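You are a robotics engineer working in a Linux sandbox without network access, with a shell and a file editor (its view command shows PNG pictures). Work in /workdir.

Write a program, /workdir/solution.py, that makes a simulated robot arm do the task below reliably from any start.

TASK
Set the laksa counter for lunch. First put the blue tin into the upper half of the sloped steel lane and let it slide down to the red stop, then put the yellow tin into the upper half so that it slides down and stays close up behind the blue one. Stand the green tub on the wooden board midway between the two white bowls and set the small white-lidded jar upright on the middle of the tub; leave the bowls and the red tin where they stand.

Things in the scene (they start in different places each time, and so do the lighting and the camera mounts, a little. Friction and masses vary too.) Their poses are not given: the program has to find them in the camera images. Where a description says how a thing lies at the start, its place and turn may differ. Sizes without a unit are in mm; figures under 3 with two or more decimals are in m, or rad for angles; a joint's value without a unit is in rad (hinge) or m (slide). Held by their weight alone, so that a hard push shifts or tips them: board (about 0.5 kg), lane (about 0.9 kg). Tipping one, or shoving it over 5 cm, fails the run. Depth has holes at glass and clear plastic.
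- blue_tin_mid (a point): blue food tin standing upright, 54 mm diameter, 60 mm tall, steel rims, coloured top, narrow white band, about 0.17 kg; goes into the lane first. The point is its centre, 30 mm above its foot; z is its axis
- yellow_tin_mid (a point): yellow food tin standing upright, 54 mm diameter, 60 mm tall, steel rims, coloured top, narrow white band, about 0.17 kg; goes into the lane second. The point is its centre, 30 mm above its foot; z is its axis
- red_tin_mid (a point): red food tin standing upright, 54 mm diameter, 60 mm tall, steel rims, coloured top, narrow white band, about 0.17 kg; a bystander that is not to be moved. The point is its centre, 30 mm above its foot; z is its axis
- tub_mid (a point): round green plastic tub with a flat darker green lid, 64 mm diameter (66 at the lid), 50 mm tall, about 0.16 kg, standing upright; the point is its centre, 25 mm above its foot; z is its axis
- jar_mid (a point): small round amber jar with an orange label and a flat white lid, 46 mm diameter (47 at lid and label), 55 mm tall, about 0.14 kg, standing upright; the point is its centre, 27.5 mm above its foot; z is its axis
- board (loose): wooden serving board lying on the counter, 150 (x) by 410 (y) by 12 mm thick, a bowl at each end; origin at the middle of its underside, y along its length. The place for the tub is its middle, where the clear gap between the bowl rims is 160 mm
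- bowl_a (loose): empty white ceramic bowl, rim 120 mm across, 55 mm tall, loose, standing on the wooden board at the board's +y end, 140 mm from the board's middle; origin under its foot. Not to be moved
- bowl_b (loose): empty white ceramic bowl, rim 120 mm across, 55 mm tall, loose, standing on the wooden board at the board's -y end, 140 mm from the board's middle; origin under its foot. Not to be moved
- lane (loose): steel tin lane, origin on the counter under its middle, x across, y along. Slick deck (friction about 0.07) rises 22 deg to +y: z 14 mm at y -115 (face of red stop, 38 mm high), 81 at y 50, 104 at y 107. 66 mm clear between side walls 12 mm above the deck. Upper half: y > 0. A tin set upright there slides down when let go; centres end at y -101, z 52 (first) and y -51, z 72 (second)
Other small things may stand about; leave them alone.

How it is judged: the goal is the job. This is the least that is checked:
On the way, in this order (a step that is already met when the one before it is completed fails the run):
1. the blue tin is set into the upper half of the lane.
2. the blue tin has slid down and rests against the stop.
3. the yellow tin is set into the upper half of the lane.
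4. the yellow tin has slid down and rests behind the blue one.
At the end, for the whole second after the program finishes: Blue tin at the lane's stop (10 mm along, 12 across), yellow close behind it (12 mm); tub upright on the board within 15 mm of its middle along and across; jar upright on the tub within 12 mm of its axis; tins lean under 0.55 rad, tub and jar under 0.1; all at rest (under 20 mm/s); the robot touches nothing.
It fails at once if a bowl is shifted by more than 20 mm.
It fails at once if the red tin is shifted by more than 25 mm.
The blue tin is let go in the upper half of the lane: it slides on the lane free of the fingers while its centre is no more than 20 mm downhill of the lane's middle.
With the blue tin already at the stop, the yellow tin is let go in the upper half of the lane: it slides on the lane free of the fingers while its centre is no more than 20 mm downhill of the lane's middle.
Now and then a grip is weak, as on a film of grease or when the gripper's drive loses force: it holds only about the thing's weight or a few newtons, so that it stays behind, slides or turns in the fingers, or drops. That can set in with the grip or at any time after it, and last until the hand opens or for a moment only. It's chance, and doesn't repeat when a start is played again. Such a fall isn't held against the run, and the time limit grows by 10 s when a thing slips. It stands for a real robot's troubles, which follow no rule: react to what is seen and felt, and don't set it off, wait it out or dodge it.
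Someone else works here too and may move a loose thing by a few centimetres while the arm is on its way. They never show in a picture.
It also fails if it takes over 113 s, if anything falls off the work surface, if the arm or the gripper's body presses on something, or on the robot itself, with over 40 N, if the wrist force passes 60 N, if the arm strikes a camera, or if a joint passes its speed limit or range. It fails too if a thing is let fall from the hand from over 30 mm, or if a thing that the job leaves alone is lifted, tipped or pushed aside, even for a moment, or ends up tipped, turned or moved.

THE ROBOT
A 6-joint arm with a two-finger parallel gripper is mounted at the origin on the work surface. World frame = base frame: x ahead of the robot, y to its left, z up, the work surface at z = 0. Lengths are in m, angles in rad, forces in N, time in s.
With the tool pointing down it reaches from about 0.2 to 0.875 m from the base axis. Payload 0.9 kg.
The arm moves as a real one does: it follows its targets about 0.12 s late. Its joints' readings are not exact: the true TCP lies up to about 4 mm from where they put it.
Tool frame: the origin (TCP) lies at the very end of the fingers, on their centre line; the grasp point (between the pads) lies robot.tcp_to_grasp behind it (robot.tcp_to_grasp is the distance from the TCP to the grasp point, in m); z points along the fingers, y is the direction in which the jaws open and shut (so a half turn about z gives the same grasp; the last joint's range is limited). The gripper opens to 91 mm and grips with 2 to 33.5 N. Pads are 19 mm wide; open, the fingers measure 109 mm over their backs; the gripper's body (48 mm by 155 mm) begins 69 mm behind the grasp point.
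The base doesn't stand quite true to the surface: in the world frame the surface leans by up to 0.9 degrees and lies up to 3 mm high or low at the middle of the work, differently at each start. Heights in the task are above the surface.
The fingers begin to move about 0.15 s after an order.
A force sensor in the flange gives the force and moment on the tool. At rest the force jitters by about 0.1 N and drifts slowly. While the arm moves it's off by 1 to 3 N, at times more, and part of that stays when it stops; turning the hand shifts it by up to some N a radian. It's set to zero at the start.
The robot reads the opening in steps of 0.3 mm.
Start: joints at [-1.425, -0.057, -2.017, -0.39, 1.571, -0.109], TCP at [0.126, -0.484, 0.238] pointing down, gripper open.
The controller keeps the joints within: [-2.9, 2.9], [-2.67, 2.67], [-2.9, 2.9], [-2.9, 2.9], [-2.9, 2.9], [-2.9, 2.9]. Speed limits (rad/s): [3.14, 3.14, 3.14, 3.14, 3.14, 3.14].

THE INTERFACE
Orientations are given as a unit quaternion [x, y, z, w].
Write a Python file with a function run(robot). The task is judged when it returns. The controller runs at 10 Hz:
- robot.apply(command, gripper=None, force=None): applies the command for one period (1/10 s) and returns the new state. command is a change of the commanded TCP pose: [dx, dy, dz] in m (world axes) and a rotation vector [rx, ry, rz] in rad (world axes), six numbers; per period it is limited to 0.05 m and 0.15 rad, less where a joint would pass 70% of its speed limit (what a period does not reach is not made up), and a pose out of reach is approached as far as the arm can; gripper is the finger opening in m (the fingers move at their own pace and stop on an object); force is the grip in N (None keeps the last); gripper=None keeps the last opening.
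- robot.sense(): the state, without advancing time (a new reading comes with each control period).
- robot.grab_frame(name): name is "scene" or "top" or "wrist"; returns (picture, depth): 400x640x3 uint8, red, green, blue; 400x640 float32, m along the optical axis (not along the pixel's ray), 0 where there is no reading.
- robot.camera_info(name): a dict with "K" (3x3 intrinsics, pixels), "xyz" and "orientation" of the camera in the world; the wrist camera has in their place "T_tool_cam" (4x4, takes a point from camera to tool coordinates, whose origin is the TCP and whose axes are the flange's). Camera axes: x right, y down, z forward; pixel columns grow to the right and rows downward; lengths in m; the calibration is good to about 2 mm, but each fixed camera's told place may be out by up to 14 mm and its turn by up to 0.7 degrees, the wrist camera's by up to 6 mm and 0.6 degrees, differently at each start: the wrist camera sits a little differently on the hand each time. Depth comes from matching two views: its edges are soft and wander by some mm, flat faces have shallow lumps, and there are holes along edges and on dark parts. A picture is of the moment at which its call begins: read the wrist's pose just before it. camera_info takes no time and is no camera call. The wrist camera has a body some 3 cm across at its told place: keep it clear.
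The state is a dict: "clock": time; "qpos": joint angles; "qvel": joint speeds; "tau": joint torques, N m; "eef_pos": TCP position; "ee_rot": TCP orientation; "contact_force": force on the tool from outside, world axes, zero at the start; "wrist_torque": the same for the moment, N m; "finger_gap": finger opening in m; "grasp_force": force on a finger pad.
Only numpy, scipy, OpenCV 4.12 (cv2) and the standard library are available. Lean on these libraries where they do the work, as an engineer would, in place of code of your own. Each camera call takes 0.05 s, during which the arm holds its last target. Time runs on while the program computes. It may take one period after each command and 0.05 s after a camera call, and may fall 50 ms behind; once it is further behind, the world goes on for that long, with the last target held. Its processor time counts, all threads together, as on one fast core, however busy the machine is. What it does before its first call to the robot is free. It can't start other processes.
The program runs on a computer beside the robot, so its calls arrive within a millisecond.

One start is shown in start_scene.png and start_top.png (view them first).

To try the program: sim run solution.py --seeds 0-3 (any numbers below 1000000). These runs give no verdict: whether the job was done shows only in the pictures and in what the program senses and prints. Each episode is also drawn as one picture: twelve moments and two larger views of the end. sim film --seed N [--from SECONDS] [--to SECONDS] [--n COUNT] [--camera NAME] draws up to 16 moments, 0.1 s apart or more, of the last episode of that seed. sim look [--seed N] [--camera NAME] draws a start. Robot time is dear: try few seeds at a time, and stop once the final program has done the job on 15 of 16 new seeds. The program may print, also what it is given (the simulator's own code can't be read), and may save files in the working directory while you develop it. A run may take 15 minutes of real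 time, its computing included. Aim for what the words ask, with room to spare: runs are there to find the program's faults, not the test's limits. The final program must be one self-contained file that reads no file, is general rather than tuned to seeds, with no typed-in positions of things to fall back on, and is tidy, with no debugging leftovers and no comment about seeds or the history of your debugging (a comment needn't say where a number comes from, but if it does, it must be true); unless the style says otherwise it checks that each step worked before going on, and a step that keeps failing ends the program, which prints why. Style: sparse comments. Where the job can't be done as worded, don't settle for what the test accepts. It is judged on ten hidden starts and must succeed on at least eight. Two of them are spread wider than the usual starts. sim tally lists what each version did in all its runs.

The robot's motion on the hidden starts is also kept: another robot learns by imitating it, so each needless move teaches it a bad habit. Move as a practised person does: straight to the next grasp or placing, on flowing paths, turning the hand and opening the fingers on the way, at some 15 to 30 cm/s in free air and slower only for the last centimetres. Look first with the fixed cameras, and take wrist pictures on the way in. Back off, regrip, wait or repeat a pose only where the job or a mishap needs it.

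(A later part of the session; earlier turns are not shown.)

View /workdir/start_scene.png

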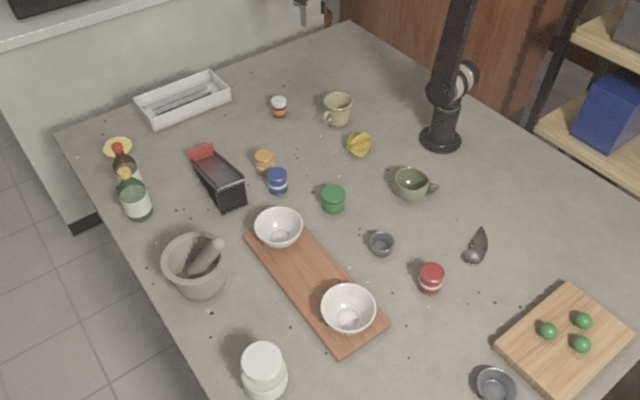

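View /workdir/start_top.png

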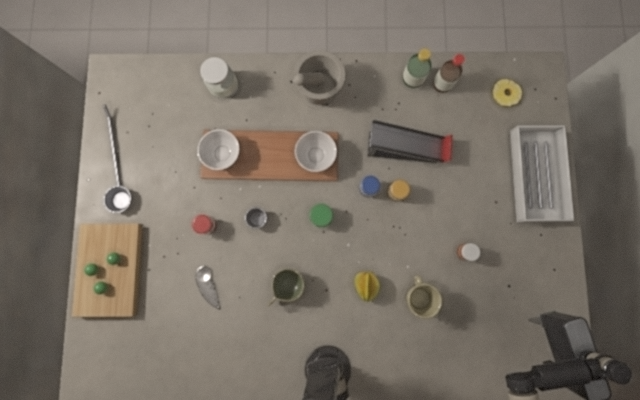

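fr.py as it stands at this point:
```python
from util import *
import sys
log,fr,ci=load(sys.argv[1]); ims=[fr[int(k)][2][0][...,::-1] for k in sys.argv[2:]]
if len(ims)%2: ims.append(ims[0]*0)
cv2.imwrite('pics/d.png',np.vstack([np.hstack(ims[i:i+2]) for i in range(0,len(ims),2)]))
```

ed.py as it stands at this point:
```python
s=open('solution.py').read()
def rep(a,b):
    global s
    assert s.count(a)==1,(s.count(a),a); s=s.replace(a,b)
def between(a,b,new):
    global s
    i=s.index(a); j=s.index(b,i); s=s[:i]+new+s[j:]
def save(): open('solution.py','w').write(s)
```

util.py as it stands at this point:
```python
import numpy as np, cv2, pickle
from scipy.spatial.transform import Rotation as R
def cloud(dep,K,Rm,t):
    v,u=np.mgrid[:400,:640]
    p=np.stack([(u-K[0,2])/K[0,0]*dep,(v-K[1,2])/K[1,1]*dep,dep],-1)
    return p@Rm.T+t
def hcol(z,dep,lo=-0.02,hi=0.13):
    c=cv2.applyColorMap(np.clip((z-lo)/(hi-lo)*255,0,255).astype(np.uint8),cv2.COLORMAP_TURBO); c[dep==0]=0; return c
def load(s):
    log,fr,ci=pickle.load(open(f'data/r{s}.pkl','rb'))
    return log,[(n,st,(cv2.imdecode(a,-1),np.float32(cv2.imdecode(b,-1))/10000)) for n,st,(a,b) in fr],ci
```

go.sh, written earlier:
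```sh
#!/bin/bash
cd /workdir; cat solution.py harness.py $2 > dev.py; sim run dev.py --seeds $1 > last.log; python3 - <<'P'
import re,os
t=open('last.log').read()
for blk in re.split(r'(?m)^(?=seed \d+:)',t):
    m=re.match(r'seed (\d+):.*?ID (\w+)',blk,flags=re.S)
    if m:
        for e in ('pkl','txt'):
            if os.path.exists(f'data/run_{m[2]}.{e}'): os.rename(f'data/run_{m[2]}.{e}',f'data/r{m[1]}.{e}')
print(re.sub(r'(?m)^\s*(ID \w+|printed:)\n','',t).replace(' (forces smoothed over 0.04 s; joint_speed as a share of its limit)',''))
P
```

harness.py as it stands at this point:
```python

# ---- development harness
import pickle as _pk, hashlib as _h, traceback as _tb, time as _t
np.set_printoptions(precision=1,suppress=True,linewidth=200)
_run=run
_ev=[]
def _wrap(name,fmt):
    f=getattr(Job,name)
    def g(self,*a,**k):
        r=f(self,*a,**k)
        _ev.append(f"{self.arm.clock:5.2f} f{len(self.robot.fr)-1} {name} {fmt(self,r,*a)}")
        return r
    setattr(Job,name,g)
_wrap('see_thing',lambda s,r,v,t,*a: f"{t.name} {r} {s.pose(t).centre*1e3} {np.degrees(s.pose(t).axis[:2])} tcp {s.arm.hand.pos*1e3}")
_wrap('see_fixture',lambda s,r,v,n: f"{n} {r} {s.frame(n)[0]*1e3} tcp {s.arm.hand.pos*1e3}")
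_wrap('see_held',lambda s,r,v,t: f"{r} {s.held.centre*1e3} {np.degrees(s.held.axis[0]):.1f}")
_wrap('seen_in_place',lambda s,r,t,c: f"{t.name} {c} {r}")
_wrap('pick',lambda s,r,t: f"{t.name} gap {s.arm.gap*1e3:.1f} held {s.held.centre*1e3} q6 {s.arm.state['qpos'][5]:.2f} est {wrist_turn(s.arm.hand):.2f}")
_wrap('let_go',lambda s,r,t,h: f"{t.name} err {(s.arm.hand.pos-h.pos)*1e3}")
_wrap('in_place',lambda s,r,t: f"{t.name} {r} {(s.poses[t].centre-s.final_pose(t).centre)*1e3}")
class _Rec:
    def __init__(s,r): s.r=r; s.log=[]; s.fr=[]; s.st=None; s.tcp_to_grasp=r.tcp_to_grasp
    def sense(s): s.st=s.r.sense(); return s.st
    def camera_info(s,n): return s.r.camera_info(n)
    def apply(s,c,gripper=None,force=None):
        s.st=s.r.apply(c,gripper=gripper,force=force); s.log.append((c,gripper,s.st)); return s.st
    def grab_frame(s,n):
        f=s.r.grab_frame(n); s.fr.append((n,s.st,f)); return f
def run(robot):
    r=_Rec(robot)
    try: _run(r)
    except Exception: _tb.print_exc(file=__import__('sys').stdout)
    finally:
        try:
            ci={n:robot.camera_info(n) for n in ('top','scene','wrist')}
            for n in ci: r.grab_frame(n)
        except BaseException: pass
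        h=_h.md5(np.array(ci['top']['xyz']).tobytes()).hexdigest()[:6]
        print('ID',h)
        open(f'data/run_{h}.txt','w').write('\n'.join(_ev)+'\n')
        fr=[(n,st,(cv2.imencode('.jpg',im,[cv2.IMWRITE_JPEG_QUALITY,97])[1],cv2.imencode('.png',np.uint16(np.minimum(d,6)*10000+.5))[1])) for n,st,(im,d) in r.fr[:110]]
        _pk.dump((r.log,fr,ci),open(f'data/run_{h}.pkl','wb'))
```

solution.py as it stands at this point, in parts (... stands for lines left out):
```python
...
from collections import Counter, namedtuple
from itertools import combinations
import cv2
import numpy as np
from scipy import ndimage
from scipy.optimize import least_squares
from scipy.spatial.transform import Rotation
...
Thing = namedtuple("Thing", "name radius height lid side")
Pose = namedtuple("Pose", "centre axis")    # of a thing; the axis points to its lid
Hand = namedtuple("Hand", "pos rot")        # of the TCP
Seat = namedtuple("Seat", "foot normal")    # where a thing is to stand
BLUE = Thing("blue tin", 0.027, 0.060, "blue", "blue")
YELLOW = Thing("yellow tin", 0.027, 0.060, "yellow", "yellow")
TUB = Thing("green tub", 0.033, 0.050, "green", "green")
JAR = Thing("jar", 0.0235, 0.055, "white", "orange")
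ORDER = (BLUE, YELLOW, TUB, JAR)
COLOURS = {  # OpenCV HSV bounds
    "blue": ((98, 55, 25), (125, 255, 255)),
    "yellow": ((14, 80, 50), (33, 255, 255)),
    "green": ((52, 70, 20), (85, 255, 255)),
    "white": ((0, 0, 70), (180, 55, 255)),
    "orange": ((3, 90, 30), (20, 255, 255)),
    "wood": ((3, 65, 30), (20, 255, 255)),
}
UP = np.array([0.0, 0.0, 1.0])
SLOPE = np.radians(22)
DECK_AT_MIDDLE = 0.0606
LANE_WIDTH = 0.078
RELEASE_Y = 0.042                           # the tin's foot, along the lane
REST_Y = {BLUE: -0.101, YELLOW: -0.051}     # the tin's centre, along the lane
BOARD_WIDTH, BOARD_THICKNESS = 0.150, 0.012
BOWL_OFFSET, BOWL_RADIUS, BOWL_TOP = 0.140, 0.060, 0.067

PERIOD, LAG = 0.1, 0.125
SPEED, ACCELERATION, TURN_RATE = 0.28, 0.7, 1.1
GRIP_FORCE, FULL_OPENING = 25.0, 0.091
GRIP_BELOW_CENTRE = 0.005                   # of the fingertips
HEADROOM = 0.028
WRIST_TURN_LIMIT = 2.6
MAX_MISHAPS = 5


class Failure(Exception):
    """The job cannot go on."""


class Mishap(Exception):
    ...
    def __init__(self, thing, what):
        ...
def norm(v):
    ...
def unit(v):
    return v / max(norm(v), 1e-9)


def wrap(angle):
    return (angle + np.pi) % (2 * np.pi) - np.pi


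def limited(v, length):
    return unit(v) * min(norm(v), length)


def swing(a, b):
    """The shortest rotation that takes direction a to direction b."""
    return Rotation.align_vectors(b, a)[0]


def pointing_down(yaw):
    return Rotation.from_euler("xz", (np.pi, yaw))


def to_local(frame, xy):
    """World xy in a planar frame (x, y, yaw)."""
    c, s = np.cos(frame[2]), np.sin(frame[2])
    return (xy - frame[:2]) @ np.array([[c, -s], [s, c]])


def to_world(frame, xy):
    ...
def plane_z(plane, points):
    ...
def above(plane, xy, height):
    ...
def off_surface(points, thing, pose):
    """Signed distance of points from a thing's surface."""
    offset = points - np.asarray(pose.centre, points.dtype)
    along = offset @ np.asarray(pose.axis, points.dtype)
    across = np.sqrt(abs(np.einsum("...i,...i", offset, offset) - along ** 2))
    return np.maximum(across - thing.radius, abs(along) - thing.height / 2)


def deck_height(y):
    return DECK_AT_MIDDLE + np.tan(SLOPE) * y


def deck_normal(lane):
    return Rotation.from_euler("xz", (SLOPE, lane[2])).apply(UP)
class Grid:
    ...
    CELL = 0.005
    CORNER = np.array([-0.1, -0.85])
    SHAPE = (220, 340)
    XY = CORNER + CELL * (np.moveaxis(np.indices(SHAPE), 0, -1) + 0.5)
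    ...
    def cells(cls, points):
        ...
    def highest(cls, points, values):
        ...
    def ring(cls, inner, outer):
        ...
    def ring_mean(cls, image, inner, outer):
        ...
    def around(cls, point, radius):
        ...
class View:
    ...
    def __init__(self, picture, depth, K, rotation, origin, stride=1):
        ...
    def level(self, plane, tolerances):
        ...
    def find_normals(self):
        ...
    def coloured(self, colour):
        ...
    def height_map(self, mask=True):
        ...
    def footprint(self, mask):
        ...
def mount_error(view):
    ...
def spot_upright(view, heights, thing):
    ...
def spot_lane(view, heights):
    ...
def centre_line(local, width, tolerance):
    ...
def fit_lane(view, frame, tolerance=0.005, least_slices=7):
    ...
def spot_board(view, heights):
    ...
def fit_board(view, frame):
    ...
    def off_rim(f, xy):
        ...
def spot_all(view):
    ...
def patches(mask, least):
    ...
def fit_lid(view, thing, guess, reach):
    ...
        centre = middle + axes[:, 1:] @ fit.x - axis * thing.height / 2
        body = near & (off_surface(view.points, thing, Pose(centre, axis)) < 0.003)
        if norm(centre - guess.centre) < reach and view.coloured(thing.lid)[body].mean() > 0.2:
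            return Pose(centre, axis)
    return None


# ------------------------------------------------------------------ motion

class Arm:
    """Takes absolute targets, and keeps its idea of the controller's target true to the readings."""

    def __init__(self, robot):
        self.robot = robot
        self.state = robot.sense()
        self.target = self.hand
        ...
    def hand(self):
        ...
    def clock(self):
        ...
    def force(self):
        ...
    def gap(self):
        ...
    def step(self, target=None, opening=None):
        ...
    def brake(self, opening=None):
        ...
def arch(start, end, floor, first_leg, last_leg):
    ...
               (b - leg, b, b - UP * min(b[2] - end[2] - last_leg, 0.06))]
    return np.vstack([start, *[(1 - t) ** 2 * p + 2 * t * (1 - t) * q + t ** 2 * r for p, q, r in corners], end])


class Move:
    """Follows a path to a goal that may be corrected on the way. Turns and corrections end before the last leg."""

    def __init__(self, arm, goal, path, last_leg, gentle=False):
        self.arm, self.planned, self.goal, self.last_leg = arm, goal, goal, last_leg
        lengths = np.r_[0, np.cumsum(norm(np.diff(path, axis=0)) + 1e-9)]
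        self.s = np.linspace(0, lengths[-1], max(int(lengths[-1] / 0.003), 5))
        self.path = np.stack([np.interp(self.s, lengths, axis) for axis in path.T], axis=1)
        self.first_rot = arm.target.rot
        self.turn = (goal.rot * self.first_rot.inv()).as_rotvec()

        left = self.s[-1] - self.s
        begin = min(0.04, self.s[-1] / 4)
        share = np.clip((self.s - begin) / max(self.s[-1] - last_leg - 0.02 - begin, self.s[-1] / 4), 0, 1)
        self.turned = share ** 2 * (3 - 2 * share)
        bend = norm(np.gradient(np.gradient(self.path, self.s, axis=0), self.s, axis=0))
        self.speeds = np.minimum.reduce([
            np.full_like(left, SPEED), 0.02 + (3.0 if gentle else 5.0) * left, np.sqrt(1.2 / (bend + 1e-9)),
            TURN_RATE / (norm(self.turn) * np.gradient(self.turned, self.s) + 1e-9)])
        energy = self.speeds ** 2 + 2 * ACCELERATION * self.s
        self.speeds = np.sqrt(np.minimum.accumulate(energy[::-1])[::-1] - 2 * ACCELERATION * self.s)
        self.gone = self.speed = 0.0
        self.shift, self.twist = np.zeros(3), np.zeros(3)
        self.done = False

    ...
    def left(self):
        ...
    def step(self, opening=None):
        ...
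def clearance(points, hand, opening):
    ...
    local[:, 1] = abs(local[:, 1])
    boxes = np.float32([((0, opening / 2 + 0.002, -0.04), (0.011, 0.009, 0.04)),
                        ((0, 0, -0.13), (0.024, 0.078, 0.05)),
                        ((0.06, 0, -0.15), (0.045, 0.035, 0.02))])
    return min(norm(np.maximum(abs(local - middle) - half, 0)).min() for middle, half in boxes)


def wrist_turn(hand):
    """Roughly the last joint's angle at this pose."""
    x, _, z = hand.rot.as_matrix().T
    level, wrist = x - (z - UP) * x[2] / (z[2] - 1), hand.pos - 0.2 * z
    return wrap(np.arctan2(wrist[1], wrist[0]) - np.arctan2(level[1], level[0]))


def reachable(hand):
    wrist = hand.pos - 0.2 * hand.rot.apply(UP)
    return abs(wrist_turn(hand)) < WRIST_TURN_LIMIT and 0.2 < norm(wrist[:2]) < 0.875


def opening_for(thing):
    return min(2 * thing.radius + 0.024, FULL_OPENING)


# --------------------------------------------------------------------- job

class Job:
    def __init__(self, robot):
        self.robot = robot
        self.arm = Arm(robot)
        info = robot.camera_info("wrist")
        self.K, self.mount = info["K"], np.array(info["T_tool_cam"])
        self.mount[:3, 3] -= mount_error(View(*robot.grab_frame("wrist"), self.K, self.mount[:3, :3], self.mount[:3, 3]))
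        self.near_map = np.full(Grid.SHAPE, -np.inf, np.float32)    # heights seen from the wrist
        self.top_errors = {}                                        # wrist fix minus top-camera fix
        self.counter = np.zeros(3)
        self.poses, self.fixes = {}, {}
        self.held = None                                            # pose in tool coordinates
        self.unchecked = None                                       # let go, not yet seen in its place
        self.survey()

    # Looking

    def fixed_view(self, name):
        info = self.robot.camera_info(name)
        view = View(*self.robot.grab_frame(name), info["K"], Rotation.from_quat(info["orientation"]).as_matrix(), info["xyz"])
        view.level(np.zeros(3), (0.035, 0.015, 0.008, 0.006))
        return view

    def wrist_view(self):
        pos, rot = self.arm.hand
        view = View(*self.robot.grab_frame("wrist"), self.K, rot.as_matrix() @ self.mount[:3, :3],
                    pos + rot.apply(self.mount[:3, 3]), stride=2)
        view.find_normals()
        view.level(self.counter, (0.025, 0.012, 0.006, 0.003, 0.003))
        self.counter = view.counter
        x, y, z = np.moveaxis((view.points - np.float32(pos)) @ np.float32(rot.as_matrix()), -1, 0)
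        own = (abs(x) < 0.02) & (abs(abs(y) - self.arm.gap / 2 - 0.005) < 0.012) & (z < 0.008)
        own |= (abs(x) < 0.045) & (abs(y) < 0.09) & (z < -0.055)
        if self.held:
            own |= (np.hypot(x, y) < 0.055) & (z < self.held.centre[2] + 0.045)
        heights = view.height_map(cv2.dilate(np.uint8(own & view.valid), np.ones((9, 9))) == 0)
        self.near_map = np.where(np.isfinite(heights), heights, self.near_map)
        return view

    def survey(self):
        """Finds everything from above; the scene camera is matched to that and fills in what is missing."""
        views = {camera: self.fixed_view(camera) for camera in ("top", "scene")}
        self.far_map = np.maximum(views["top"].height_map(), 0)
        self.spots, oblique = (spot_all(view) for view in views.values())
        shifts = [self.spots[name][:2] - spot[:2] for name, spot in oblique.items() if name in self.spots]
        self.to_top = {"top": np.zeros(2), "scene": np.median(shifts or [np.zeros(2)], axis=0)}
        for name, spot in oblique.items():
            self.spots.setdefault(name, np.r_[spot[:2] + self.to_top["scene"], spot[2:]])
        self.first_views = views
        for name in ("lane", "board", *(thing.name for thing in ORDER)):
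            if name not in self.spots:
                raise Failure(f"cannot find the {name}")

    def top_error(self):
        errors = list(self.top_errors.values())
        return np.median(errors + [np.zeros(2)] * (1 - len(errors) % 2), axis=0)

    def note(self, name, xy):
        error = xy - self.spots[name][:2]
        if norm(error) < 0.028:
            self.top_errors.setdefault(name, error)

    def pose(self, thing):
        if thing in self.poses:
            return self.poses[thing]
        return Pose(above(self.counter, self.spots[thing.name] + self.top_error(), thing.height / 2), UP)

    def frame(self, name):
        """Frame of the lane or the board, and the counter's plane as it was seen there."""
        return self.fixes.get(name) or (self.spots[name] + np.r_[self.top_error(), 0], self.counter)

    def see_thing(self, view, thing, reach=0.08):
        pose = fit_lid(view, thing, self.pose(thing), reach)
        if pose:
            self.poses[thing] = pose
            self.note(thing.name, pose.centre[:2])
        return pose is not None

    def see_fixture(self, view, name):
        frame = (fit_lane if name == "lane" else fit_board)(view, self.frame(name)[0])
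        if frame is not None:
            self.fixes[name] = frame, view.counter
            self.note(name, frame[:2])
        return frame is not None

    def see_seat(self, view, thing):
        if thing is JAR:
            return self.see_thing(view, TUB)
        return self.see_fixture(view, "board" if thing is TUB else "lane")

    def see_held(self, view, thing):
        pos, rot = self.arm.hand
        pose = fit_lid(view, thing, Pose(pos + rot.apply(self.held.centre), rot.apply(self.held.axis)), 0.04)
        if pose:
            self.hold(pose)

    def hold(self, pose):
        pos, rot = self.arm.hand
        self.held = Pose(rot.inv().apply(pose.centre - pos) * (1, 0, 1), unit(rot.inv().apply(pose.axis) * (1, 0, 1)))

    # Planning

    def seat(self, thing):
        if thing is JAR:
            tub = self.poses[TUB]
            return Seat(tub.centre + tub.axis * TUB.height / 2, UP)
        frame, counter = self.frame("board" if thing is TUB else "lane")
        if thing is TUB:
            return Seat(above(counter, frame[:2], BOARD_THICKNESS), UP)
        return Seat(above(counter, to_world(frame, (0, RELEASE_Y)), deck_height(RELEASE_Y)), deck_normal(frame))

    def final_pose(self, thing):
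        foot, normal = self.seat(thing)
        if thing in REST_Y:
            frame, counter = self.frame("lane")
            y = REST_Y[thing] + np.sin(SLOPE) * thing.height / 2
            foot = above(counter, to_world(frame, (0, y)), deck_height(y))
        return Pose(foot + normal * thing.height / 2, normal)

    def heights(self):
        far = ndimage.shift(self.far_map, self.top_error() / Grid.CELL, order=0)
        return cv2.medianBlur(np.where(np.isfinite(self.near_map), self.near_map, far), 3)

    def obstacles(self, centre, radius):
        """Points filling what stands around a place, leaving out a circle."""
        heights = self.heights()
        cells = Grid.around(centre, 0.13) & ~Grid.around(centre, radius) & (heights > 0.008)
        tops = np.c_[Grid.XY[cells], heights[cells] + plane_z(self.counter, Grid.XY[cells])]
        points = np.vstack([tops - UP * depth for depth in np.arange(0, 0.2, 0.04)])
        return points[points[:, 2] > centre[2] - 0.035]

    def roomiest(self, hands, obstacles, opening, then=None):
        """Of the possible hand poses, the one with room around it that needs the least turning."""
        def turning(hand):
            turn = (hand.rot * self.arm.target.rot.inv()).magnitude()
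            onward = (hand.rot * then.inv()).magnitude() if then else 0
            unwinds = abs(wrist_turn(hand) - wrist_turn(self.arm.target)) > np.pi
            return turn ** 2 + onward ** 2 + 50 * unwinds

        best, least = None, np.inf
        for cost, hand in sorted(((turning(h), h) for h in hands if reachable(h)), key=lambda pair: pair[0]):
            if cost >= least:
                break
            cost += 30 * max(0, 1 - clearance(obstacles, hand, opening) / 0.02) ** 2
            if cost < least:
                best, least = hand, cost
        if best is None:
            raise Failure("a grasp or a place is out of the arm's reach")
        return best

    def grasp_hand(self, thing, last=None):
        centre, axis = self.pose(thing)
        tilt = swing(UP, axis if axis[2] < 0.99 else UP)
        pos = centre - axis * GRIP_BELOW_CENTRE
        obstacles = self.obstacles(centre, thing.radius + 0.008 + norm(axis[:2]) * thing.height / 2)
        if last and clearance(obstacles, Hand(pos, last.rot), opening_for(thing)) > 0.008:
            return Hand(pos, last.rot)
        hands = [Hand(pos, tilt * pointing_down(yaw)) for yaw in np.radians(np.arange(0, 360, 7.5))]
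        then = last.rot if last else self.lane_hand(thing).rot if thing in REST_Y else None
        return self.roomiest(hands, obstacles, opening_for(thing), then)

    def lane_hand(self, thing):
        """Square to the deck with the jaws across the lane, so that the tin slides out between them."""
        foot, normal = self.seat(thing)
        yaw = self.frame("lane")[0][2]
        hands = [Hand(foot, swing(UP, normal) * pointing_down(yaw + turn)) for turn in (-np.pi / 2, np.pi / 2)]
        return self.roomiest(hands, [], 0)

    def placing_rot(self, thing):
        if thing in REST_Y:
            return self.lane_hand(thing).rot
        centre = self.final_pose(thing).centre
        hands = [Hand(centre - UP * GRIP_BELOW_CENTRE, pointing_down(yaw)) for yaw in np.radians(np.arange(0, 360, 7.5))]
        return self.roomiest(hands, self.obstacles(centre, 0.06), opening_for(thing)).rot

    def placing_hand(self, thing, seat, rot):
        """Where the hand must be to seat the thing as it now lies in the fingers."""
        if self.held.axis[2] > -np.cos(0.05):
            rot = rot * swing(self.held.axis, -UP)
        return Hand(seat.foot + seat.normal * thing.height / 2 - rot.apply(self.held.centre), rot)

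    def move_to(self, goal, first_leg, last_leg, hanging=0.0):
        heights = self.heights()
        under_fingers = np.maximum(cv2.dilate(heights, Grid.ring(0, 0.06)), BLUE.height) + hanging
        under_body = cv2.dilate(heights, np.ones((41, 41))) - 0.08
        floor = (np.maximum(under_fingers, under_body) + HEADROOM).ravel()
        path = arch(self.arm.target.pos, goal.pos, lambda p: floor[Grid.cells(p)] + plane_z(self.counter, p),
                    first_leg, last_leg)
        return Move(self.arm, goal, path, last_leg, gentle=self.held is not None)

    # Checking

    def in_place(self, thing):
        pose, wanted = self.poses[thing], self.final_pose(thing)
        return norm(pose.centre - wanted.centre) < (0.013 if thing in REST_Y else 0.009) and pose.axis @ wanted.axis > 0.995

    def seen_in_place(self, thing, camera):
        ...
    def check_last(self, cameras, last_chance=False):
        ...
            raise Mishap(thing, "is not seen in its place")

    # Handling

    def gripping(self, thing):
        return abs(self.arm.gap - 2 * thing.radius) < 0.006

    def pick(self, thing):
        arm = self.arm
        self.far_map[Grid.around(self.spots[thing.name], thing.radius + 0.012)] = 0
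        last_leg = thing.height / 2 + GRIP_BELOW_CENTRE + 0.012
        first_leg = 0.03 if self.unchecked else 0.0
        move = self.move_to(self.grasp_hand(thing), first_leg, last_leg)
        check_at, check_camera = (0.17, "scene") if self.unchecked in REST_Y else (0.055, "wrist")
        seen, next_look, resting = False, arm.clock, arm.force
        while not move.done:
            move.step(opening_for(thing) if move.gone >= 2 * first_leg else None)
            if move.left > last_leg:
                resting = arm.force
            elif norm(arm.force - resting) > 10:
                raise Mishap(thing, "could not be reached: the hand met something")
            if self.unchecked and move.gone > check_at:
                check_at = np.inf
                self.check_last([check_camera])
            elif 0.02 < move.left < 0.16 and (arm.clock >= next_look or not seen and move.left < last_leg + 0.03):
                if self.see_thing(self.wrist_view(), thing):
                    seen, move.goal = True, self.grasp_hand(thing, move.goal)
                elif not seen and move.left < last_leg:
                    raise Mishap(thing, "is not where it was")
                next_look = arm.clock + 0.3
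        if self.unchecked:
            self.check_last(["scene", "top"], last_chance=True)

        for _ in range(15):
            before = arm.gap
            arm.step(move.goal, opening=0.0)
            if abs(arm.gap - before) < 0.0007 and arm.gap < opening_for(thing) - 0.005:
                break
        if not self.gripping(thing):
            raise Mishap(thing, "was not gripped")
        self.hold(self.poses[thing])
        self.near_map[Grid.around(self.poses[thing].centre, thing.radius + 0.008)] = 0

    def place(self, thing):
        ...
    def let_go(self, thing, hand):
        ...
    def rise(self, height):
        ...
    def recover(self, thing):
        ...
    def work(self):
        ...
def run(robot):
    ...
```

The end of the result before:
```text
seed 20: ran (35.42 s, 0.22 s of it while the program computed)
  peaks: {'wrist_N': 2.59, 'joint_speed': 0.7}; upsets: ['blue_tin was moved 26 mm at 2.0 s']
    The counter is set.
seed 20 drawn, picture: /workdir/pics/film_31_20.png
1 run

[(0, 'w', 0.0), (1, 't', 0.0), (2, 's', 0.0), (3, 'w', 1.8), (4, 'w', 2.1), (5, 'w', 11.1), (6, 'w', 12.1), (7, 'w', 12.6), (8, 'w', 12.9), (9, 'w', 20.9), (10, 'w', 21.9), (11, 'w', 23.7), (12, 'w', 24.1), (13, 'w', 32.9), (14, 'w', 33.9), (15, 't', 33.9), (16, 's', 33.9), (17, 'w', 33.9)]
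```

```bash
cd /workdir; python3 fr.py 20 5 9 13 14 15 16
```

View /workdir/pics/d.png

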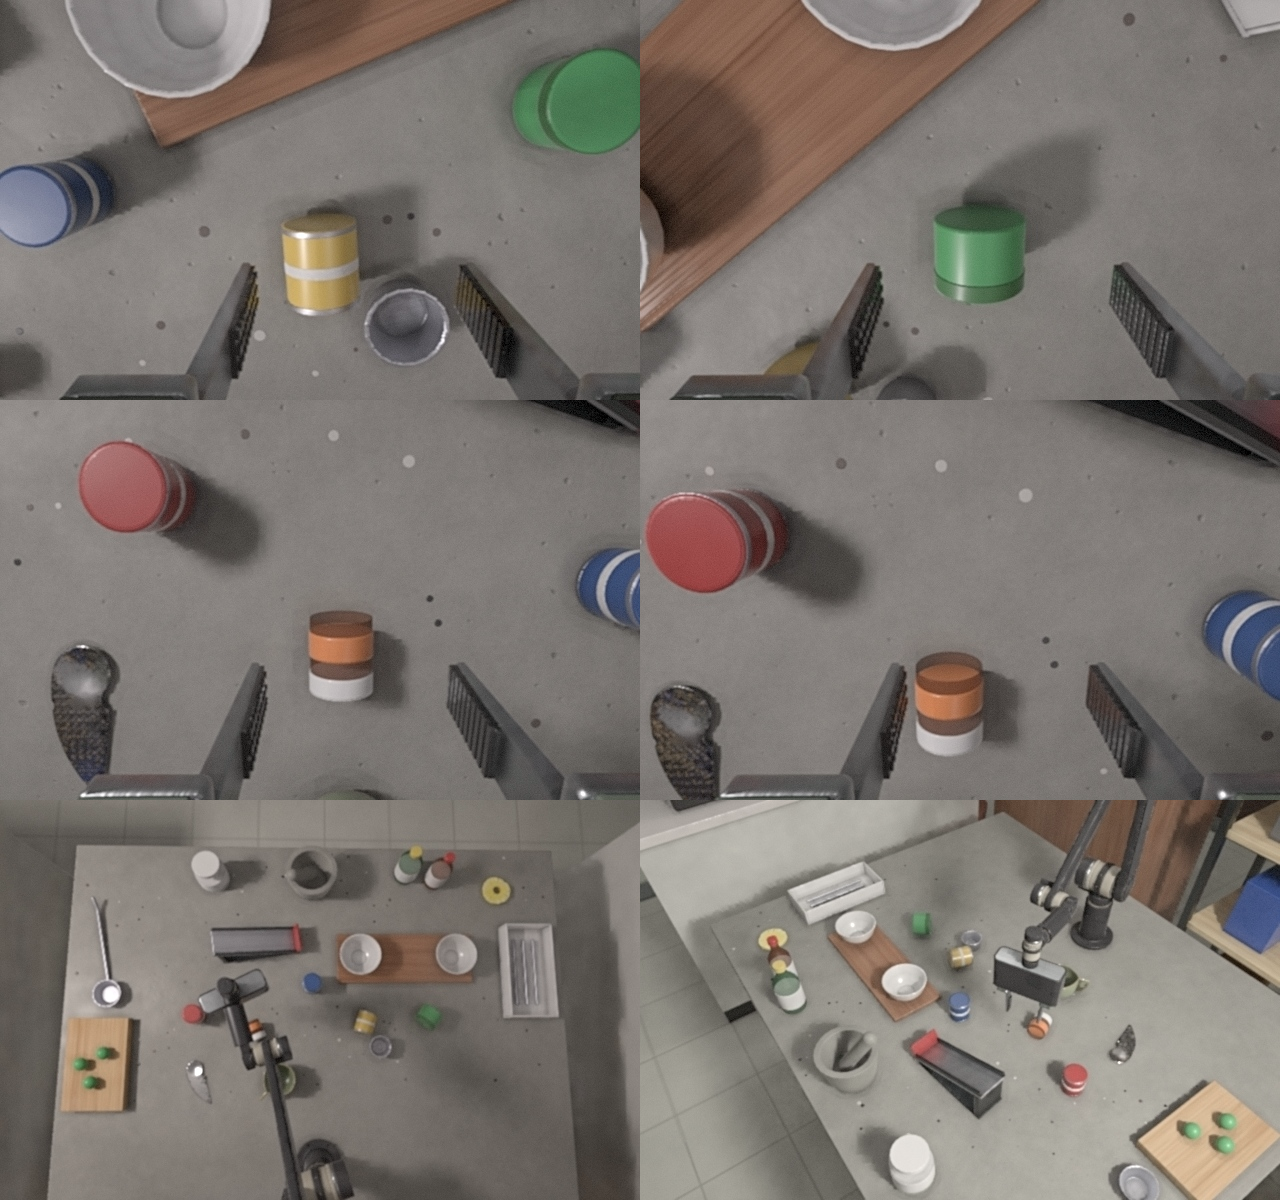

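```bash
cd /workdir; python3 - <<'E'
from ed import *
rep('''

# ------------------------------------------------------------------ motion''','''

def fit_lying(view, thing, near, reach):
    """Pose of a thing that lies on its side."""
    raised = view.valid & (view.height > 0.018) & (view.height < 0.16)
    side = view.coloured(thing.side) & raised & (norm(view.points[..., :2] - near[:2]) < reach + thing.height)
    for patch in patches(cv2.dilate(np.uint8(side), np.ones((9, 9))), 250):
        middle = np.float64(np.median(view.points[patch & side], axis=0))
        mask = (side | view.coloured("white") & raised) & (norm(view.points - middle) < thing.height * 0.8)
        points = np.float64(view.points[mask])
        sample = points[::len(points) // 300 + 1]

        def pose_of(x):
            return Pose(x[:3], np.array([np.cos(x[3]) * np.cos(x[4]), np.sin(x[3]) * np.cos(x[4]), np.sin(x[4])]))

        fits = [least_squares(lambda x: off_surface(sample, thing, pose_of(x)), np.r_[middle - UP * thing.radius * 0.8, yaw, 0],
                              loss="cauchy", f_scale=0.002, x_scale=(1, 1, 1, 30, 30), max_nfev=20)
                for yaw in np.arange(4) * np.pi / 4]
        centre, axis = pose_of(min(fits, key=lambda fit: fit.cost).x)
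        fitting = mask & (abs(off_surface(view.points, thing, Pose(centre, axis))) < 0.0025)
        wall = fitting & (abs(view.normals @ axis) < 0.5)
        if fitting[patch & side].mean() < 0.8 or wall.sum() < 100 or abs(axis[2]) > 0.75:
            continue
        along = (view.points[wall] - centre) @ axis
        if np.ptp(along) < 0.7 * thing.height:
            continue
        # The jar's lid is the paler end and the tub's the darker one.
        shade = view.hsv[wall][:, 1 if thing is JAR else 2]
        if np.median(shade[along > along.max() - 0.008]) > np.median(shade[along < along.min() + 0.008]):
            axis, along = -axis, -along
        return Pose(centre + axis * (np.percentile(along, 99.5) + 0.001 - thing.height / 2), axis)
    return None


# ------------------------------------------------------------------ motion''')
save()
E
cat >> util.py <<'E'
def wview(S,fr,ci,k):
    M=np.array(ci['wrist']['T_tool_cam']); K=ci['wrist']['K']
    M[:3,3]-=S.mount_error(S.View(*fr[0][2],K,M[:3,:3],M[:3,3]))
    st=fr[k][1]; r=R.from_quat(st['ee_rot'])
    v=S.View(*fr[k][2],K,r.as_matrix()@M[:3,:3],st['eef_pos']+r.apply(M[:3,3]),2); v.find_normals(); v.level(np.zeros(3),(.025,.012,.006,.003,.003)); return v
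E
python3 - <<'E'
from util import *
import solution as S,time
np.set_printoptions(precision=3,suppress=True,linewidth=220)
log,fr,ci=load(20)
for k,t in ((5,S.YELLOW),(6,S.YELLOW),(9,S.TUB),(10,S.TUB),(13,S.JAR),(14,S.JAR),(5,S.BLUE),(5,S.TUB),(12,S.JAR)):
    v=wview(S,fr,ci,k); near=fr[k][1]['eef_pos']*(1,1,0)+(0,0,.03); t0=time.time()
    p=S.fit_lying(v,t,near,.2); print(k,t.name,p,round(time.time()-t0,3),S.fit_lid(v,t,S.Pose(near,S.UP),.25))
    if p and t is not S.JAR:
        m=v.valid&(abs(S.off_surface(v.points,t,p))<.002)&(v.normals[...,2]>.6); a=(v.points[m]-p.centre)@p.axis
        print([int(np.median(v.hsv[m][abs(a-x)<.001,1+(t is S.TUB)])) if (abs(a-x)<.001).any() else -1 for x in np.arange(-.03,.031,.002)])
qv=np.array([l[2]['qvel'] for l in log]); i=np.unravel_index(abs(qv).argmax(),qv.shape); print(i,abs(qv).max(0))
for l in log[i[0]-3:i[0]+5]: print(l[2]['clock'],l[2]['qpos'],l[2]['eef_pos'],l[0][3:])
# kinematics
from scipy.optimize import least_squares
L=[l[2] for s in (1,2,20) for l in load(s)[0]][::3]
q=np.array([s['qpos'] for s in L]); P=np.array([s['eef_pos'] for s in L]); Rm=R.from_quat([s['ee_rot'] for s in L])
def fk(x):
    a=q[:,1]; b=a-q[:,2]; c=b+q[:,3]
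    r=x[0]+x[2]*np.sin(a)+x[3]*np.cos(a)+x[4]*np.sin(b)+x[5]*np.cos(b)+x[6]*np.sin(c)+x[7]*np.cos(c)
    z=x[1]+x[2]*np.cos(a)-x[3]*np.sin(a)+x[4]*np.cos(b)-x[5]*np.sin(b)+x[6]*np.cos(c)-x[7]*np.sin(c)
    return np.c_[r*np.cos(q[:,0])-x[8]*np.sin(q[:,0]),r*np.sin(q[:,0])+x[8]*np.cos(q[:,0]),z]+Rm.apply([0,0,x[9]])
f=least_squares(lambda x:(fk(x)-P).ravel(),np.zeros(10)); print(f.x,abs(f.fun).max())
E
```

```text
5 yellow tin Pose(centre=array([ 0.395, -0.136,  0.032]), axis=array([ 0.951, -0.31 ,  0.014])) 0.019 None
[9, -1, 37, 79, 114, 121, 123, 121, 123, 122, 121, 123, 115, 77, 31, 12, 14, 37, 82, 115, 121, 117, 120, 118, 116, 119, 117, 104, 71, 30, 33]
6 yellow tin Pose(centre=array([ 0.397, -0.137,  0.032]), axis=array([-0.956,  0.295, -0.012])) 0.021 None
[54, 48, 43, 81, 114, 125, 127, 128, 128, 129, 128, 125, 118, 82, 36, 12, 16, 41, 85, 119, 129, 128, 127, 130, 128, 128, 129, 113, 87, 31, 20]
9 green tub Pose(centre=array([ 0.412, -0.321,  0.038]), axis=array([-0.783,  0.622, -0.001])) 0.02 None
[-1, -1, 59, -1, 127, 144, 143, 142, 141, 144, 142, 145, 142, 143, 142, 144, 142, 143, 141, 143, 142, 142, 118, 109, 111, 111, 108, 174, -1, -1, -1]
10 green tub Pose(centre=array([ 0.413, -0.323,  0.038]), axis=array([-0.788,  0.616,  0.002])) 0.023 None
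[-1, -1, 67, 63, 99, 133, 146, 150, 145, 150, 144, 151, 144, 148, 145, 145, 146, 144, 146, 143, 143, 145, 139, 108, 107, 112, 110, 102, 90, -1, -1]
13 jar Pose(centre=array([0.371, 0.185, 0.025]), axis=array([-0.905, -0.426, -0.003])) 0.021 None
14 jar Pose(centre=array([0.373, 0.185, 0.025]), axis=array([-0.891, -0.455, -0.002])) 0.024 None
5 blue tin None 0.028 Pose(centre=array([0.508, 0.019, 0.036]), axis=array([-0.007,  0.003,  1.   ]))
5 green tub None 0.026 Pose(centre=array([ 0.437, -0.341,  0.031]), axis=array([-0.009,  0.002,  1.   ]))
12 jar None 0.027 Pose(centre=array([0.399, 0.199, 0.03 ]), axis=array([-0.007, -0.001,  1.   ]))
(np.int64(309), np.int64(3)) [0.661 1.273 0.741 2.195 0.346 1.503]
31.5 [ 0.28   0.27  -2.672 -2.067  1.688 -0.126] [0.403 0.199 0.138] [-0.064  0.128  0.001]
31.6 [ 0.289  0.165 -2.647 -1.849  1.671 -0.129] [0.404 0.2   0.137] [-0.064  0.128  0.001]
31.7 [ 0.298  0.078 -2.61  -1.629  1.653 -0.13 ] [0.405 0.2   0.137] [-0.049  0.098  0.001]
31.8 [ 0.307  0.008 -2.56  -1.409  1.635 -0.13 ] [0.405 0.2   0.137] [-0.055  0.109  0.001]
31.9 [ 0.315 -0.039 -2.5   -1.199  1.618 -0.129] [0.404 0.2   0.139] [-0.04   0.08   0.001]
32.0 [ 0.322 -0.069 -2.448 -1.041  1.605 -0.127] [0.404 0.2   0.144] [0. 0. 0.]
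32.1 [ 0.324 -0.093 -2.425 -0.969  1.601 -0.126] [0.402 0.199 0.151] [0. 0. 0.]
32.2 [ 0.324 -0.109 -2.417 -0.938  1.6   -0.125] [0.401 0.199 0.156] [0. 0. 0.]
[-0.     0.207  0.401  0.     0.396 -0.     0.154  0.     0.054  0.219] 3.7470027081099033e-16
```

```bash
cd /workdir; python3 - <<'E'
from ed import *
rep("WRIST_TURN_LIMIT = 2.6\n","SHOULDER_HEIGHT, LONG_LINK, WRIST_LINK, WRIST_OFFSET, TOOL_LENGTH = 0.207, 0.398, 0.154, 0.054, 0.219\n")
between('def wrist_turn(','def opening_for','''def joint_angles(hand):
    """The third, fourth and sixth joint's angles at this pose."""
    x, _, z = hand.rot.as_matrix().T
    wrist = hand.pos - TOOL_LENGTH * z
    pan = np.arctan2(wrist[1], wrist[0]) - np.arcsin(min(WRIST_OFFSET / norm(wrist[:2]), 1))
    outward = np.array([np.cos(pan), np.sin(pan), 0])
    link = unit(UP * (z @ outward) - outward * z[2])
    span = wrist - WRIST_LINK * link - SHOULDER_HEIGHT * UP
    elbow = -2 * np.arccos(min(np.hypot(span @ outward, span[2]) / (2 * LONG_LINK), 1))
    pitch = np.arctan2(link @ outward, link[2]) - np.arctan2(span @ outward, span[2]) + elbow / 2
    return elbow, pitch, np.arctan2(np.cross(link, x) @ z, link @ x)


''')
between('def wrap(','def limited','')
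rep('''def deck_height(y):''','''def lying(pose):
    return pose.axis[2] < 0.75


def deck_height(y):''')
rep("def __init__(self, arm, goal, path, last_leg, gentle=False):","def __init__(self, arm, goal, path, first_leg=0.0, last_leg=0.0, gentle=False):")
rep("begin = min(0.04, self.s[-1] / 4)","begin = min(first_leg + 0.01, self.s[-1] / 3)")
rep('''        pose = fit_lid(view, thing, self.pose(thing), reach)
        if pose:
''','''        last = self.pose(thing)
        if lying(last):
            pose = fit_lying(view, thing, last.centre, reach)
            pose = pose and Pose(pose.centre, pose.axis * np.sign(pose.axis @ last.axis))
        else:
            pose = fit_lid(view, thing, last, reach)
        if pose:
''')
rep("Grid.around(centre, 0.13)","Grid.around(centre, 0.2)")
rep("np.arange(0, 0.2, 0.04)","np.arange(0, 0.2, 0.03)")
between('    def roomiest(','    # Checking','''    def roomiest(self, hands, obstacles=(), opening=0.0, then=None):
        """Of the hand poses within reach, the one with room around it that needs the least turning."""
        now = self.arm.target
        rots = Rotation.concatenate([hand.rot for hand in hands])
        turning = sum((rots * rot.inv()).magnitude() ** 2 for rot in (now.rot, then) if rot is not None)
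        best, least, roll_now = None, np.inf, joint_angles(now)[2]
        for i in np.argsort(turning):
            if turning[i] >= least:
                break
            elbow, pitch, roll = joint_angles(hands[i])
            if -2.85 < elbow < -0.2 and -2.3 < pitch < 1.5 and abs(roll) < 2.65:
                cost = turning[i] + 30 * max(0, 1 - clearance(obstacles, hands[i], opening) / 0.02) ** 2
                cost += 50 * (abs(roll - roll_now) > np.pi)
                if cost < least:
                    best, least = hands[i], cost
        if best is None:
            raise Failure("a grasp or a place is out of the arm's reach")
        return best

    def grasp(self, thing, last=None):
        """Hand pose and opening; the last choice of turn is kept while it has room."""
        centre, axis = pose = self.pose(thing)
        obstacles, opening = self.obstacles(centre, 0.02), opening_for(thing)
        if lying(pose):
            # Leaning over the lid's end leaves the hand leaning the other way once the thing stands.
            across, tipped = unit(np.cross(UP, axis)), np.arccos(axis[2])
            yaw = np.arctan2(axis[1], axis[0])
            rots = [Rotation.from_rotvec(across * lean) * pointing_down(yaw + turn)
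                    for lean in (tipped / 2 - 0.15, tipped / 2) for turn in (0, np.pi)]
            hands = [Hand(centre + rot.apply(UP) * 0.01, rot) for rot in rots]
            own = off_surface(obstacles * (1, 1, 0), thing, Pose(centre * (1, 1, 0), np.cross(across, UP))) < 0.007
        else:
            tilt = swing(UP, axis if axis[2] < 0.99 else UP)
            hands = [Hand(centre - axis * GRIP_BELOW_CENTRE, tilt * rot) for rot in DOWNWARD]
            own = norm((obstacles - centre)[:, :2]) < thing.radius + 0.008 + norm(axis[:2]) * thing.height / 3
        obstacles, hand = obstacles[~own], None
        if last:
            hand = min(hands, key=lambda h: (h.rot * last.rot.inv()).magnitude())
        if not hand or clearance(obstacles, hand, opening) < 0.006 and not lying(pose):
            then = last.rot if last else self.lane_rot(thing) if thing in REST_Y else None
            hand = self.roomiest(hands, obstacles, opening - 0.01, then)
        return hand, opening if clearance(obstacles, hand, opening) > 0.005 else opening - 0.012

    def lane_rot(self, tin):
        """Square to the deck with the jaws across the lane, so that the tin slides out between them."""
        foot, normal = self.seat(tin)
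        yaw = self.frame("lane")[0][2]
        return self.roomiest([Hand(foot, swing(UP, normal) * pointing_down(yaw + turn))
                              for turn in (-np.pi / 2, np.pi / 2)]).rot

    def placing_hand(self, thing, seat, rot):
        """The hand pose near rot that seats the thing as it now lies in the fingers."""
        axis = self.held.axis if self.held.axis[2] > -np.cos(0.04) else -UP
        rot = swing(rot.apply(axis), seat.normal) * rot
        return Hand(seat.foot + seat.normal * thing.height / 2 - rot.apply(self.held.centre) - UP * OVERTRAVEL, rot)

    def free_seat(self, room):
        """The nearest bare patch of counter within easy reach."""
        bare = (self.heights() < 0.009) & (cv2.dilate(np.uint8(self.first_views["top"].footprint(True)), None) > 0)
        bare = cv2.medianBlur(np.uint8(bare), 5)
        shortfall = np.maximum(room - cv2.distanceTransform(bare, cv2.DIST_L2, 5) * Grid.CELL, 0)
        cost = norm(Grid.XY - self.arm.target.pos[:2]) + 20 * shortfall + 9 * (abs(norm(Grid.XY) - 0.53) > 0.15)
        return Seat(above(self.counter, Grid.XY.reshape(-1, 2)[cost.argmin()], 0), UP)

    def floor(self, hanging=0.0, leaning=False):
        """Gives the least safe height of the TCP over any points."""
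        heights = self.heights()
        fingers = np.maximum(cv2.dilate(heights, Grid.ring(0, 0.06)), BLUE.height) + hanging
        cells, lift = (71, 0.02) if leaning else (41, 0.08)
        least = np.maximum(fingers, cv2.dilate(heights, np.ones((cells, cells))) - lift) + HEADROOM
        return lambda points: least.ravel()[Grid.cells(points)] + plane_z(self.counter, points)

    def move_to(self, goal, first_leg, last_leg, hanging=0.0):
        start = self.arm.target
        leaning = max(hand.rot.apply(UP)[2] for hand in (start, goal)) > -0.87
        floor = self.floor(hanging, leaning)
        if leaning:
            first_leg, last_leg = (max(leg, floor(hand.pos) - hand.pos[2] - 0.01)
                                   for leg, hand in ((first_leg, start), (last_leg, goal)))
        path = arch(start.pos, goal.pos, floor, first_leg, last_leg)
        return Move(self.arm, goal, path, first_leg, last_leg, gentle=leaning or hanging > 0)

''')
rep("HEADROOM = 0.028\n","HEADROOM = 0.028\nOVERTRAVEL = 0.003                          # a placing aims this far below the seat and ends by feel\n")
rep('''def to_local(''','''DOWNWARD = [pointing_down(yaw) for yaw in np.radians(np.arange(0, 360, 7.5))]


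def to_local(''')
rep("(0.013 if thing in REST_Y else 0.009)","(0.013 if thing in REST_Y else 0.010)")
between('    def pick(self','def run(','''    def approach(self, thing):
        """Brings the open fingers around the thing, checking the last placing and aiming anew on the way."""
        arm = self.arm
        self.far_map[Grid.around(self.spots[thing.name], thing.radius + 0.012)] = 0
        depth = thing.height / 2 + GRIP_BELOW_CENTRE
        first_leg = 0.03 if self.unchecked else 0.0
        goal, opening = self.grasp(thing)
        move = self.move_to(goal, first_leg, depth + 0.012)
        check_at, check_camera = (0.17, "scene") if self.unchecked in REST_Y else (0.055, "wrist")
        looks, seen, resting = [0.14, depth + 0.035, depth - 0.005], False, arm.force
        while not move.done:
            move.step(opening if move.gone >= 2 * first_leg else None)
            if move.left > depth:
                resting = arm.force
            elif norm(arm.force - resting) > 10:
                self.rise(0.04)
                raise Mishap(thing, "could not be reached: the hand met something")
            if looks and move.left < looks[0]:
                looks = [left for left in looks if left <= move.left]
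                aim = self.pose(thing).centre
                if self.see_thing(self.wrist_view(), thing):
                    change, seen = self.pose(thing).centre - aim, True
                    if move.left > depth:
                        move.goal, opening = self.grasp(thing, move.goal)
                    elif norm(change) < 0.01:
                        move.goal = Hand(move.goal.pos + change, move.goal.rot)
                    else:
                        seen = False
                if not seen and not looks:
                    self.rise(0.02)
                    raise Mishap(thing, "is not where it was")
            elif self.unchecked and move.gone > check_at:
                check_at = np.inf
                self.check_last([check_camera])
        if self.unchecked:
            self.check_last(["scene", "top"], last_chance=True)
        return move.goal

    def pick(self, thing):
        arm = self.arm
        hand = self.approach(thing)
        for i in range(12):
            before = arm.gap
            arm.step(hand, opening=0.0)
            if arm.state["grasp_force"] > 0.8 * GRIP_FORCE and self.gripping(thing) or i > 3 and before - arm.gap < 0.0005:
                break
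        if not self.gripping(thing):
            raise Mishap(thing, "was not gripped")
        self.hold(self.poses[thing])
        self.near_map[Grid.around(self.poses[thing].centre, thing.radius + (0.018 if lying(self.poses[thing]) else 0.008))] = 0

    def carry(self, thing, aside=None):
        """Takes the held thing to its place, or to a seat aside, and lowers it until it is felt to stand."""
        arm = self.arm
        into_lane = thing in REST_Y and not aside
        seat = aside or self.seat(thing)
        if into_lane:
            goal = self.placing_hand(thing, seat, self.lane_rot(thing))
        else:
            obstacles = self.obstacles(seat.foot + UP * thing.height / 2, 0.06)
            goal = self.roomiest([self.placing_hand(thing, seat, rot) for rot in DOWNWARD], obstacles, opening_for(thing))
        move = self.move_to(goal, 0.02, 0.04, hanging=self.held.centre[2] + thing.height / 2)
        looks, seen, forces = [move.left - 0.06, 0.13, 0.06], bool(aside), [arm.force[2]]
        while not move.done:
            move.step()
            if not self.gripping(thing):
                raise Mishap(thing, "slipped out of the fingers")
            self.poses[thing] = Pose(arm.hand.pos + arm.hand.rot.apply(self.held.centre), UP)
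            over_seat = arm.hand.pos[2] - move.goal.pos[2] - OVERTRAVEL
            if move.left > 0.04 or over_seat > 0.007:
                forces.append(arm.force[2])
            if move.left < 0.04 and arm.force[2] - np.median(forces[-5:]) > (5 if over_seat > 0.004 else 1.8):
                break
            if looks and move.left < max(looks) or not looks and not seen:
                looks = [left for left in looks if left <= move.left]
                view = self.wrist_view()
                self.see_held(view, thing)
                if not aside and move.left < 0.2 and self.see_seat(view, thing):
                    seen, seat = True, self.seat(thing)
                move.goal = self.placing_hand(thing, seat, self.lane_rot(thing) if into_lane else goal.rot)
                if not seen and move.left < 0.03:
                    raise Mishap(TUB if thing is JAR else thing, "has no clear place to go")
                if seen and not aside and thing is JAR and not self.in_place(TUB):
                    raise Mishap(TUB, "has left its place")
        if over_seat > 0.008:
            self.see_held(self.wrist_view(), thing)
            if arm.hand.pos[2] - self.placing_hand(thing, seat, goal.rot).pos[2] - OVERTRAVEL > 0.008 and not aside:
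                raise Mishap(thing, "met something above its place")
        self.let_go(thing, move.goal if move.done and arm.force[2] - np.median(forces[-5:]) < 1.8 else arm.hand)
        self.poses[thing] = Pose(seat.foot + UP * thing.height / 2, UP) if aside else self.final_pose(thing)
        top = self.poses[thing].centre + UP * (thing.height / 2 + 0.005)
        self.near_map[Grid.around(top, thing.radius)] = top[2] - plane_z(self.counter, top)

    def set_aside(self, thing):
        self.carry(thing, self.free_seat(0.075))
        self.rise(0.06)

    def let_go(self, thing, hand):
        for _ in range(15):
            self.arm.step(hand, opening_for(thing))
            if self.arm.gap > 2 * thing.radius + 0.01:
                break
        self.held = None

    def rise(self, height):
        self.arm.step(Hand(self.arm.hand.pos, self.arm.target.rot))
        start = self.arm.target
        goal = Hand(start.pos + UP * height, start.rot)
        Move(self.arm, goal, np.array([start.pos, goal.pos])).finish()

    # Recovering

    def hover(self, xy):
        pos = above(self.counter, xy, 0.15)
        pos[2] = max(pos[2], self.floor()(pos) + 0.03)
        self.move_to(self.roomiest([Hand(pos, rot) for rot in DOWNWARD]), 0.0, 0.0).finish()

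    def watch(self, thing, xy, came_from):
        """Looks for the thing near a place, standing or lying, and waits until it is still."""
        last = None
        for _ in range(20):
            view, centre = self.wrist_view(), above(self.counter, xy, 0.05)
            pose = fit_lid(view, thing, Pose(centre, UP), 0.2) or fit_lying(view, thing, centre, 0.2)
            if pose is None:
                return False
            if lying(pose) and thing in REST_Y and pose.axis[:2] @ (pose.centre[:2] - came_from) < 0:
                pose = Pose(pose.centre, -pose.axis)    # a tin's ends look alike, but it topples lid first
            if last and norm(pose.centre - last.centre) < 0.0015:
                self.poses[thing] = pose
                return True
            last, xy = pose, pose.centre[:2]
            self.arm.step()
        return False

    def leads(self, thing, near):
        """Places where the fixed cameras show the thing's colour and nothing else accounts for it."""
        def colour_map(view):
            return view.footprint(view.coloured(thing.side) & (view.height > 0.024) & (view.height < 0.16))

        places = []
        for camera, first in self.first_views.items():
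            view, shift = self.fixed_view(camera), self.to_top[camera] + self.top_error()
            known = cv2.dilate(np.uint8(colour_map(first)), np.ones((5, 5))) > 0
            known &= ~Grid.around(self.spots[thing.name] - self.to_top[camera], 0.05)
            for other in ORDER[:ORDER.index(thing)]:
                known |= Grid.around(self.poses[other].centre[:2] - shift, other.radius + 0.012)
            places += [Grid.XY[patch].mean(axis=0) + shift for patch in patches(colour_map(view) & ~known, 8)[:1]]
        return sorted(places, key=lambda place: norm(place - near))

    def find(self, thing):
        last = self.pose(thing).centre[:2]
        if self.watch(thing, last, last):
            return
        sideways = 0.2 * unit(np.array([-last[1], last[0]]))
        for vantage in (last, 0.8 * last + sideways, 0.8 * last - sideways):
            for place in self.leads(thing, last)[:2] + [vantage]:
                self.hover(limited(place, 0.8))
                if self.watch(thing, place, last):
                    return
        raise Failure(f"the {thing.name} cannot be found")

    def free_hand(self, thing):
        """Stops, puts down what is still held, and lifts the open fingers clear."""
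        if self.held and self.gripping(thing):
            self.arm.brake()
            self.set_aside(thing)
            return
        self.arm.brake(opening_for(thing))
        self.let_go(thing, self.arm.target)
        height = self.arm.hand.pos[2] - plane_z(self.counter, self.arm.hand.pos)
        if height < 0.07:
            self.rise(0.085 - height)

    def work(self):
        mishaps, index, lost, released = Counter(), 0, None, set()
        while index < len(ORDER):
            thing = ORDER[index]
            try:
                if lost:
                    self.free_hand(thing)
                    self.find(lost)
                    settled = self.in_place(lost) and (lost in released or lost not in REST_Y)
                    index, lost = ORDER.index(lost) + settled, None
                    continue
                released.discard(thing)
                self.pick(thing)
                if lying(self.poses[thing]):
                    raise Mishap(thing, "has to be stood up")
                self.carry(thing)
                released.add(thing)
                self.unchecked = thing
                if thing is ORDER[-1]:
                    self.rise(0.07)
                    self.check_last(["wrist"], last_chance=True)
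                index += 1
            except Mishap as mishap:
                print(f"{self.arm.clock:.1f} s: {mishap}")
                lost = mishap.thing
                mishaps[lost] += 1
                if mishaps[lost] > MAX_MISHAPS:
                    raise Failure(f"{mishap}, after {MAX_MISHAPS} earlier mishaps with it") from mishap


''')
rep('''< 1e-4

''','''< 1e-4

    def finish(self):
        while not self.done:
            self.step()

''')
rep("MAX_MISHAPS = 5","MAX_MISHAPS = 6")
save()
h=open('harness.py').read().replace("wrist_turn(s.arm.hand)","joint_angles(s.arm.hand)[2]"); open('harness.py','w').write(h)
E
./go.sh 3-6; grep -e False -e let_go data/r[3-6].txt;  sim tally | tail -2
```

```text
seed 3: ran (29.21 s, 0.31 s of it while the program computed)
  peaks: {'wrist_N': 2.74, 'joint_speed': 0.49}; upsets: ['blue_tin was moved 25 mm at 2.8 s']
    The counter is set.
seed 4: ran (25.31 s, 0.31 s of it while the program computed)
  peaks: {'wrist_N': 3.8, 'joint_speed': 0.33}
    The counter is set.
seed 5: ran (27.12 s, 0.33 s of it while the program computed)
  peaks: {'wrist_N': 2.85, 'joint_speed': 0.32}
    The counter is set.
seed 6: ran (26.52 s, 0.32 s of it while the program computed)
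  peaks: {'wrist_N': 3.05, 'joint_speed': 0.32}
    The counter is set.
seed 3 drawn, picture: /workdir/pics/film_35_3.png
seed 4 drawn, picture: /workdir/pics/film_35_4.png
seed 5 drawn, picture: /workdir/pics/film_35_5.png
seed 6 drawn, picture: /workdir/pics/film_35_6.png
4 run

data/r3.txt: 3.39 f3 see_thing blue tin False [350.7 355.4  31.2] [0. 0.] tcp [328.5 272.  119.4]
data/r3.txt: 8.29 f8 let_go blue tin err [0.6 0.1 2.7]
data/r3.txt:14.04 f15 let_go yellow tin err [0.4 0.1 2.8]
data/r3.txt:20.99 f22 let_go green tub err [0.7 0.1 1.8]
data/r3.txt:22.24 f24 see_thing jar False [546.  103.   29.8] [0. 0.] tcp [563.    0.2 102.9]
data/r3.txt:26.64 f29 let_go jar err [-0.7 -0.3 -0.7]
data/r4.txt: 2.28 f3 see_thing blue tin False [492.3 -46.5  36.4] [0. 0.] tcp [ 428.1 -121.2  128.8]
data/r4.txt: 6.38 f8 let_go blue tin err [0.9 0.5 2. ]
data/r4.txt: 7.58 f11 seen_in_place blue tin scene False
data/r4.txt: 8.28 f13 seen_in_place blue tin scene False
data/r4.txt:11.13 f17 let_go yellow tin err [-0.4  0.7 -0.6]
data/r4.txt:16.18 f23 see_fixture board False [590.9 212.4 -99.9] tcp [560.3 120.9 118.8]
data/r4.txt:17.68 f24 let_go green tub err [-0.3 -0.4 -0.8]
data/r4.txt:22.73 f31 let_go jar err [-0.3 -0.4 -0.7]
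data/r5.txt: 5.19 f7 see_fixture lane False [ 661.4  222.5 -127.5] tcp [614.5 161.  151. ]
data/r5.txt: 6.69 f8 let_go blue tin err [-0.1  1.3  2.6]
data/r5.txt:11.54 f14 see_fixture lane False [ 654.7  220.4 -134.8] tcp [605.3 153.1 160.2]
data/r5.txt:13.04 f15 let_go yellow tin err [0.  0.  2.6]
data/r5.txt:19.49 f22 let_go green tub err [ 0.2 -0.3  2.1]
data/r5.txt:24.54 f29 let_go jar err [ 0.3 -0.5  2.4]
data/r6.txt: 2.29 f3 see_thing blue tin False [501.  -82.4  37.1] [0. 0.] tcp [ 447.2 -137.8  124.4]
data/r6.txt: 6.19 f8 let_go blue tin err [ 0.3  1.6 -0.1]
data/r6.txt: 7.09 f9 seen_in_place blue tin scene False
data/r6.txt: 8.59 f13 seen_in_place blue tin scene False
data/r6.txt:11.94 f17 let_go yellow tin err [1.4 1.  2.4]
data/r6.txt:17.99 f24 let_go green tub err [ 1.2 -1.1  2.6]
data/r6.txt:19.44 f26 see_thing jar False [420.  456.   36.5] [0. 0.] tcp [487.6 383.  108.6]
data/r6.txt:23.94 f31 let_go jar err [ 0.3 -0.5  0.4]
version 7, dev.py: 4 runs, on seeds 3-6; peak wrist force 4 N, highest fall 5 mm, largest shift of a thing to be left alone 0 mm
The program as it stands hasn't run.
```

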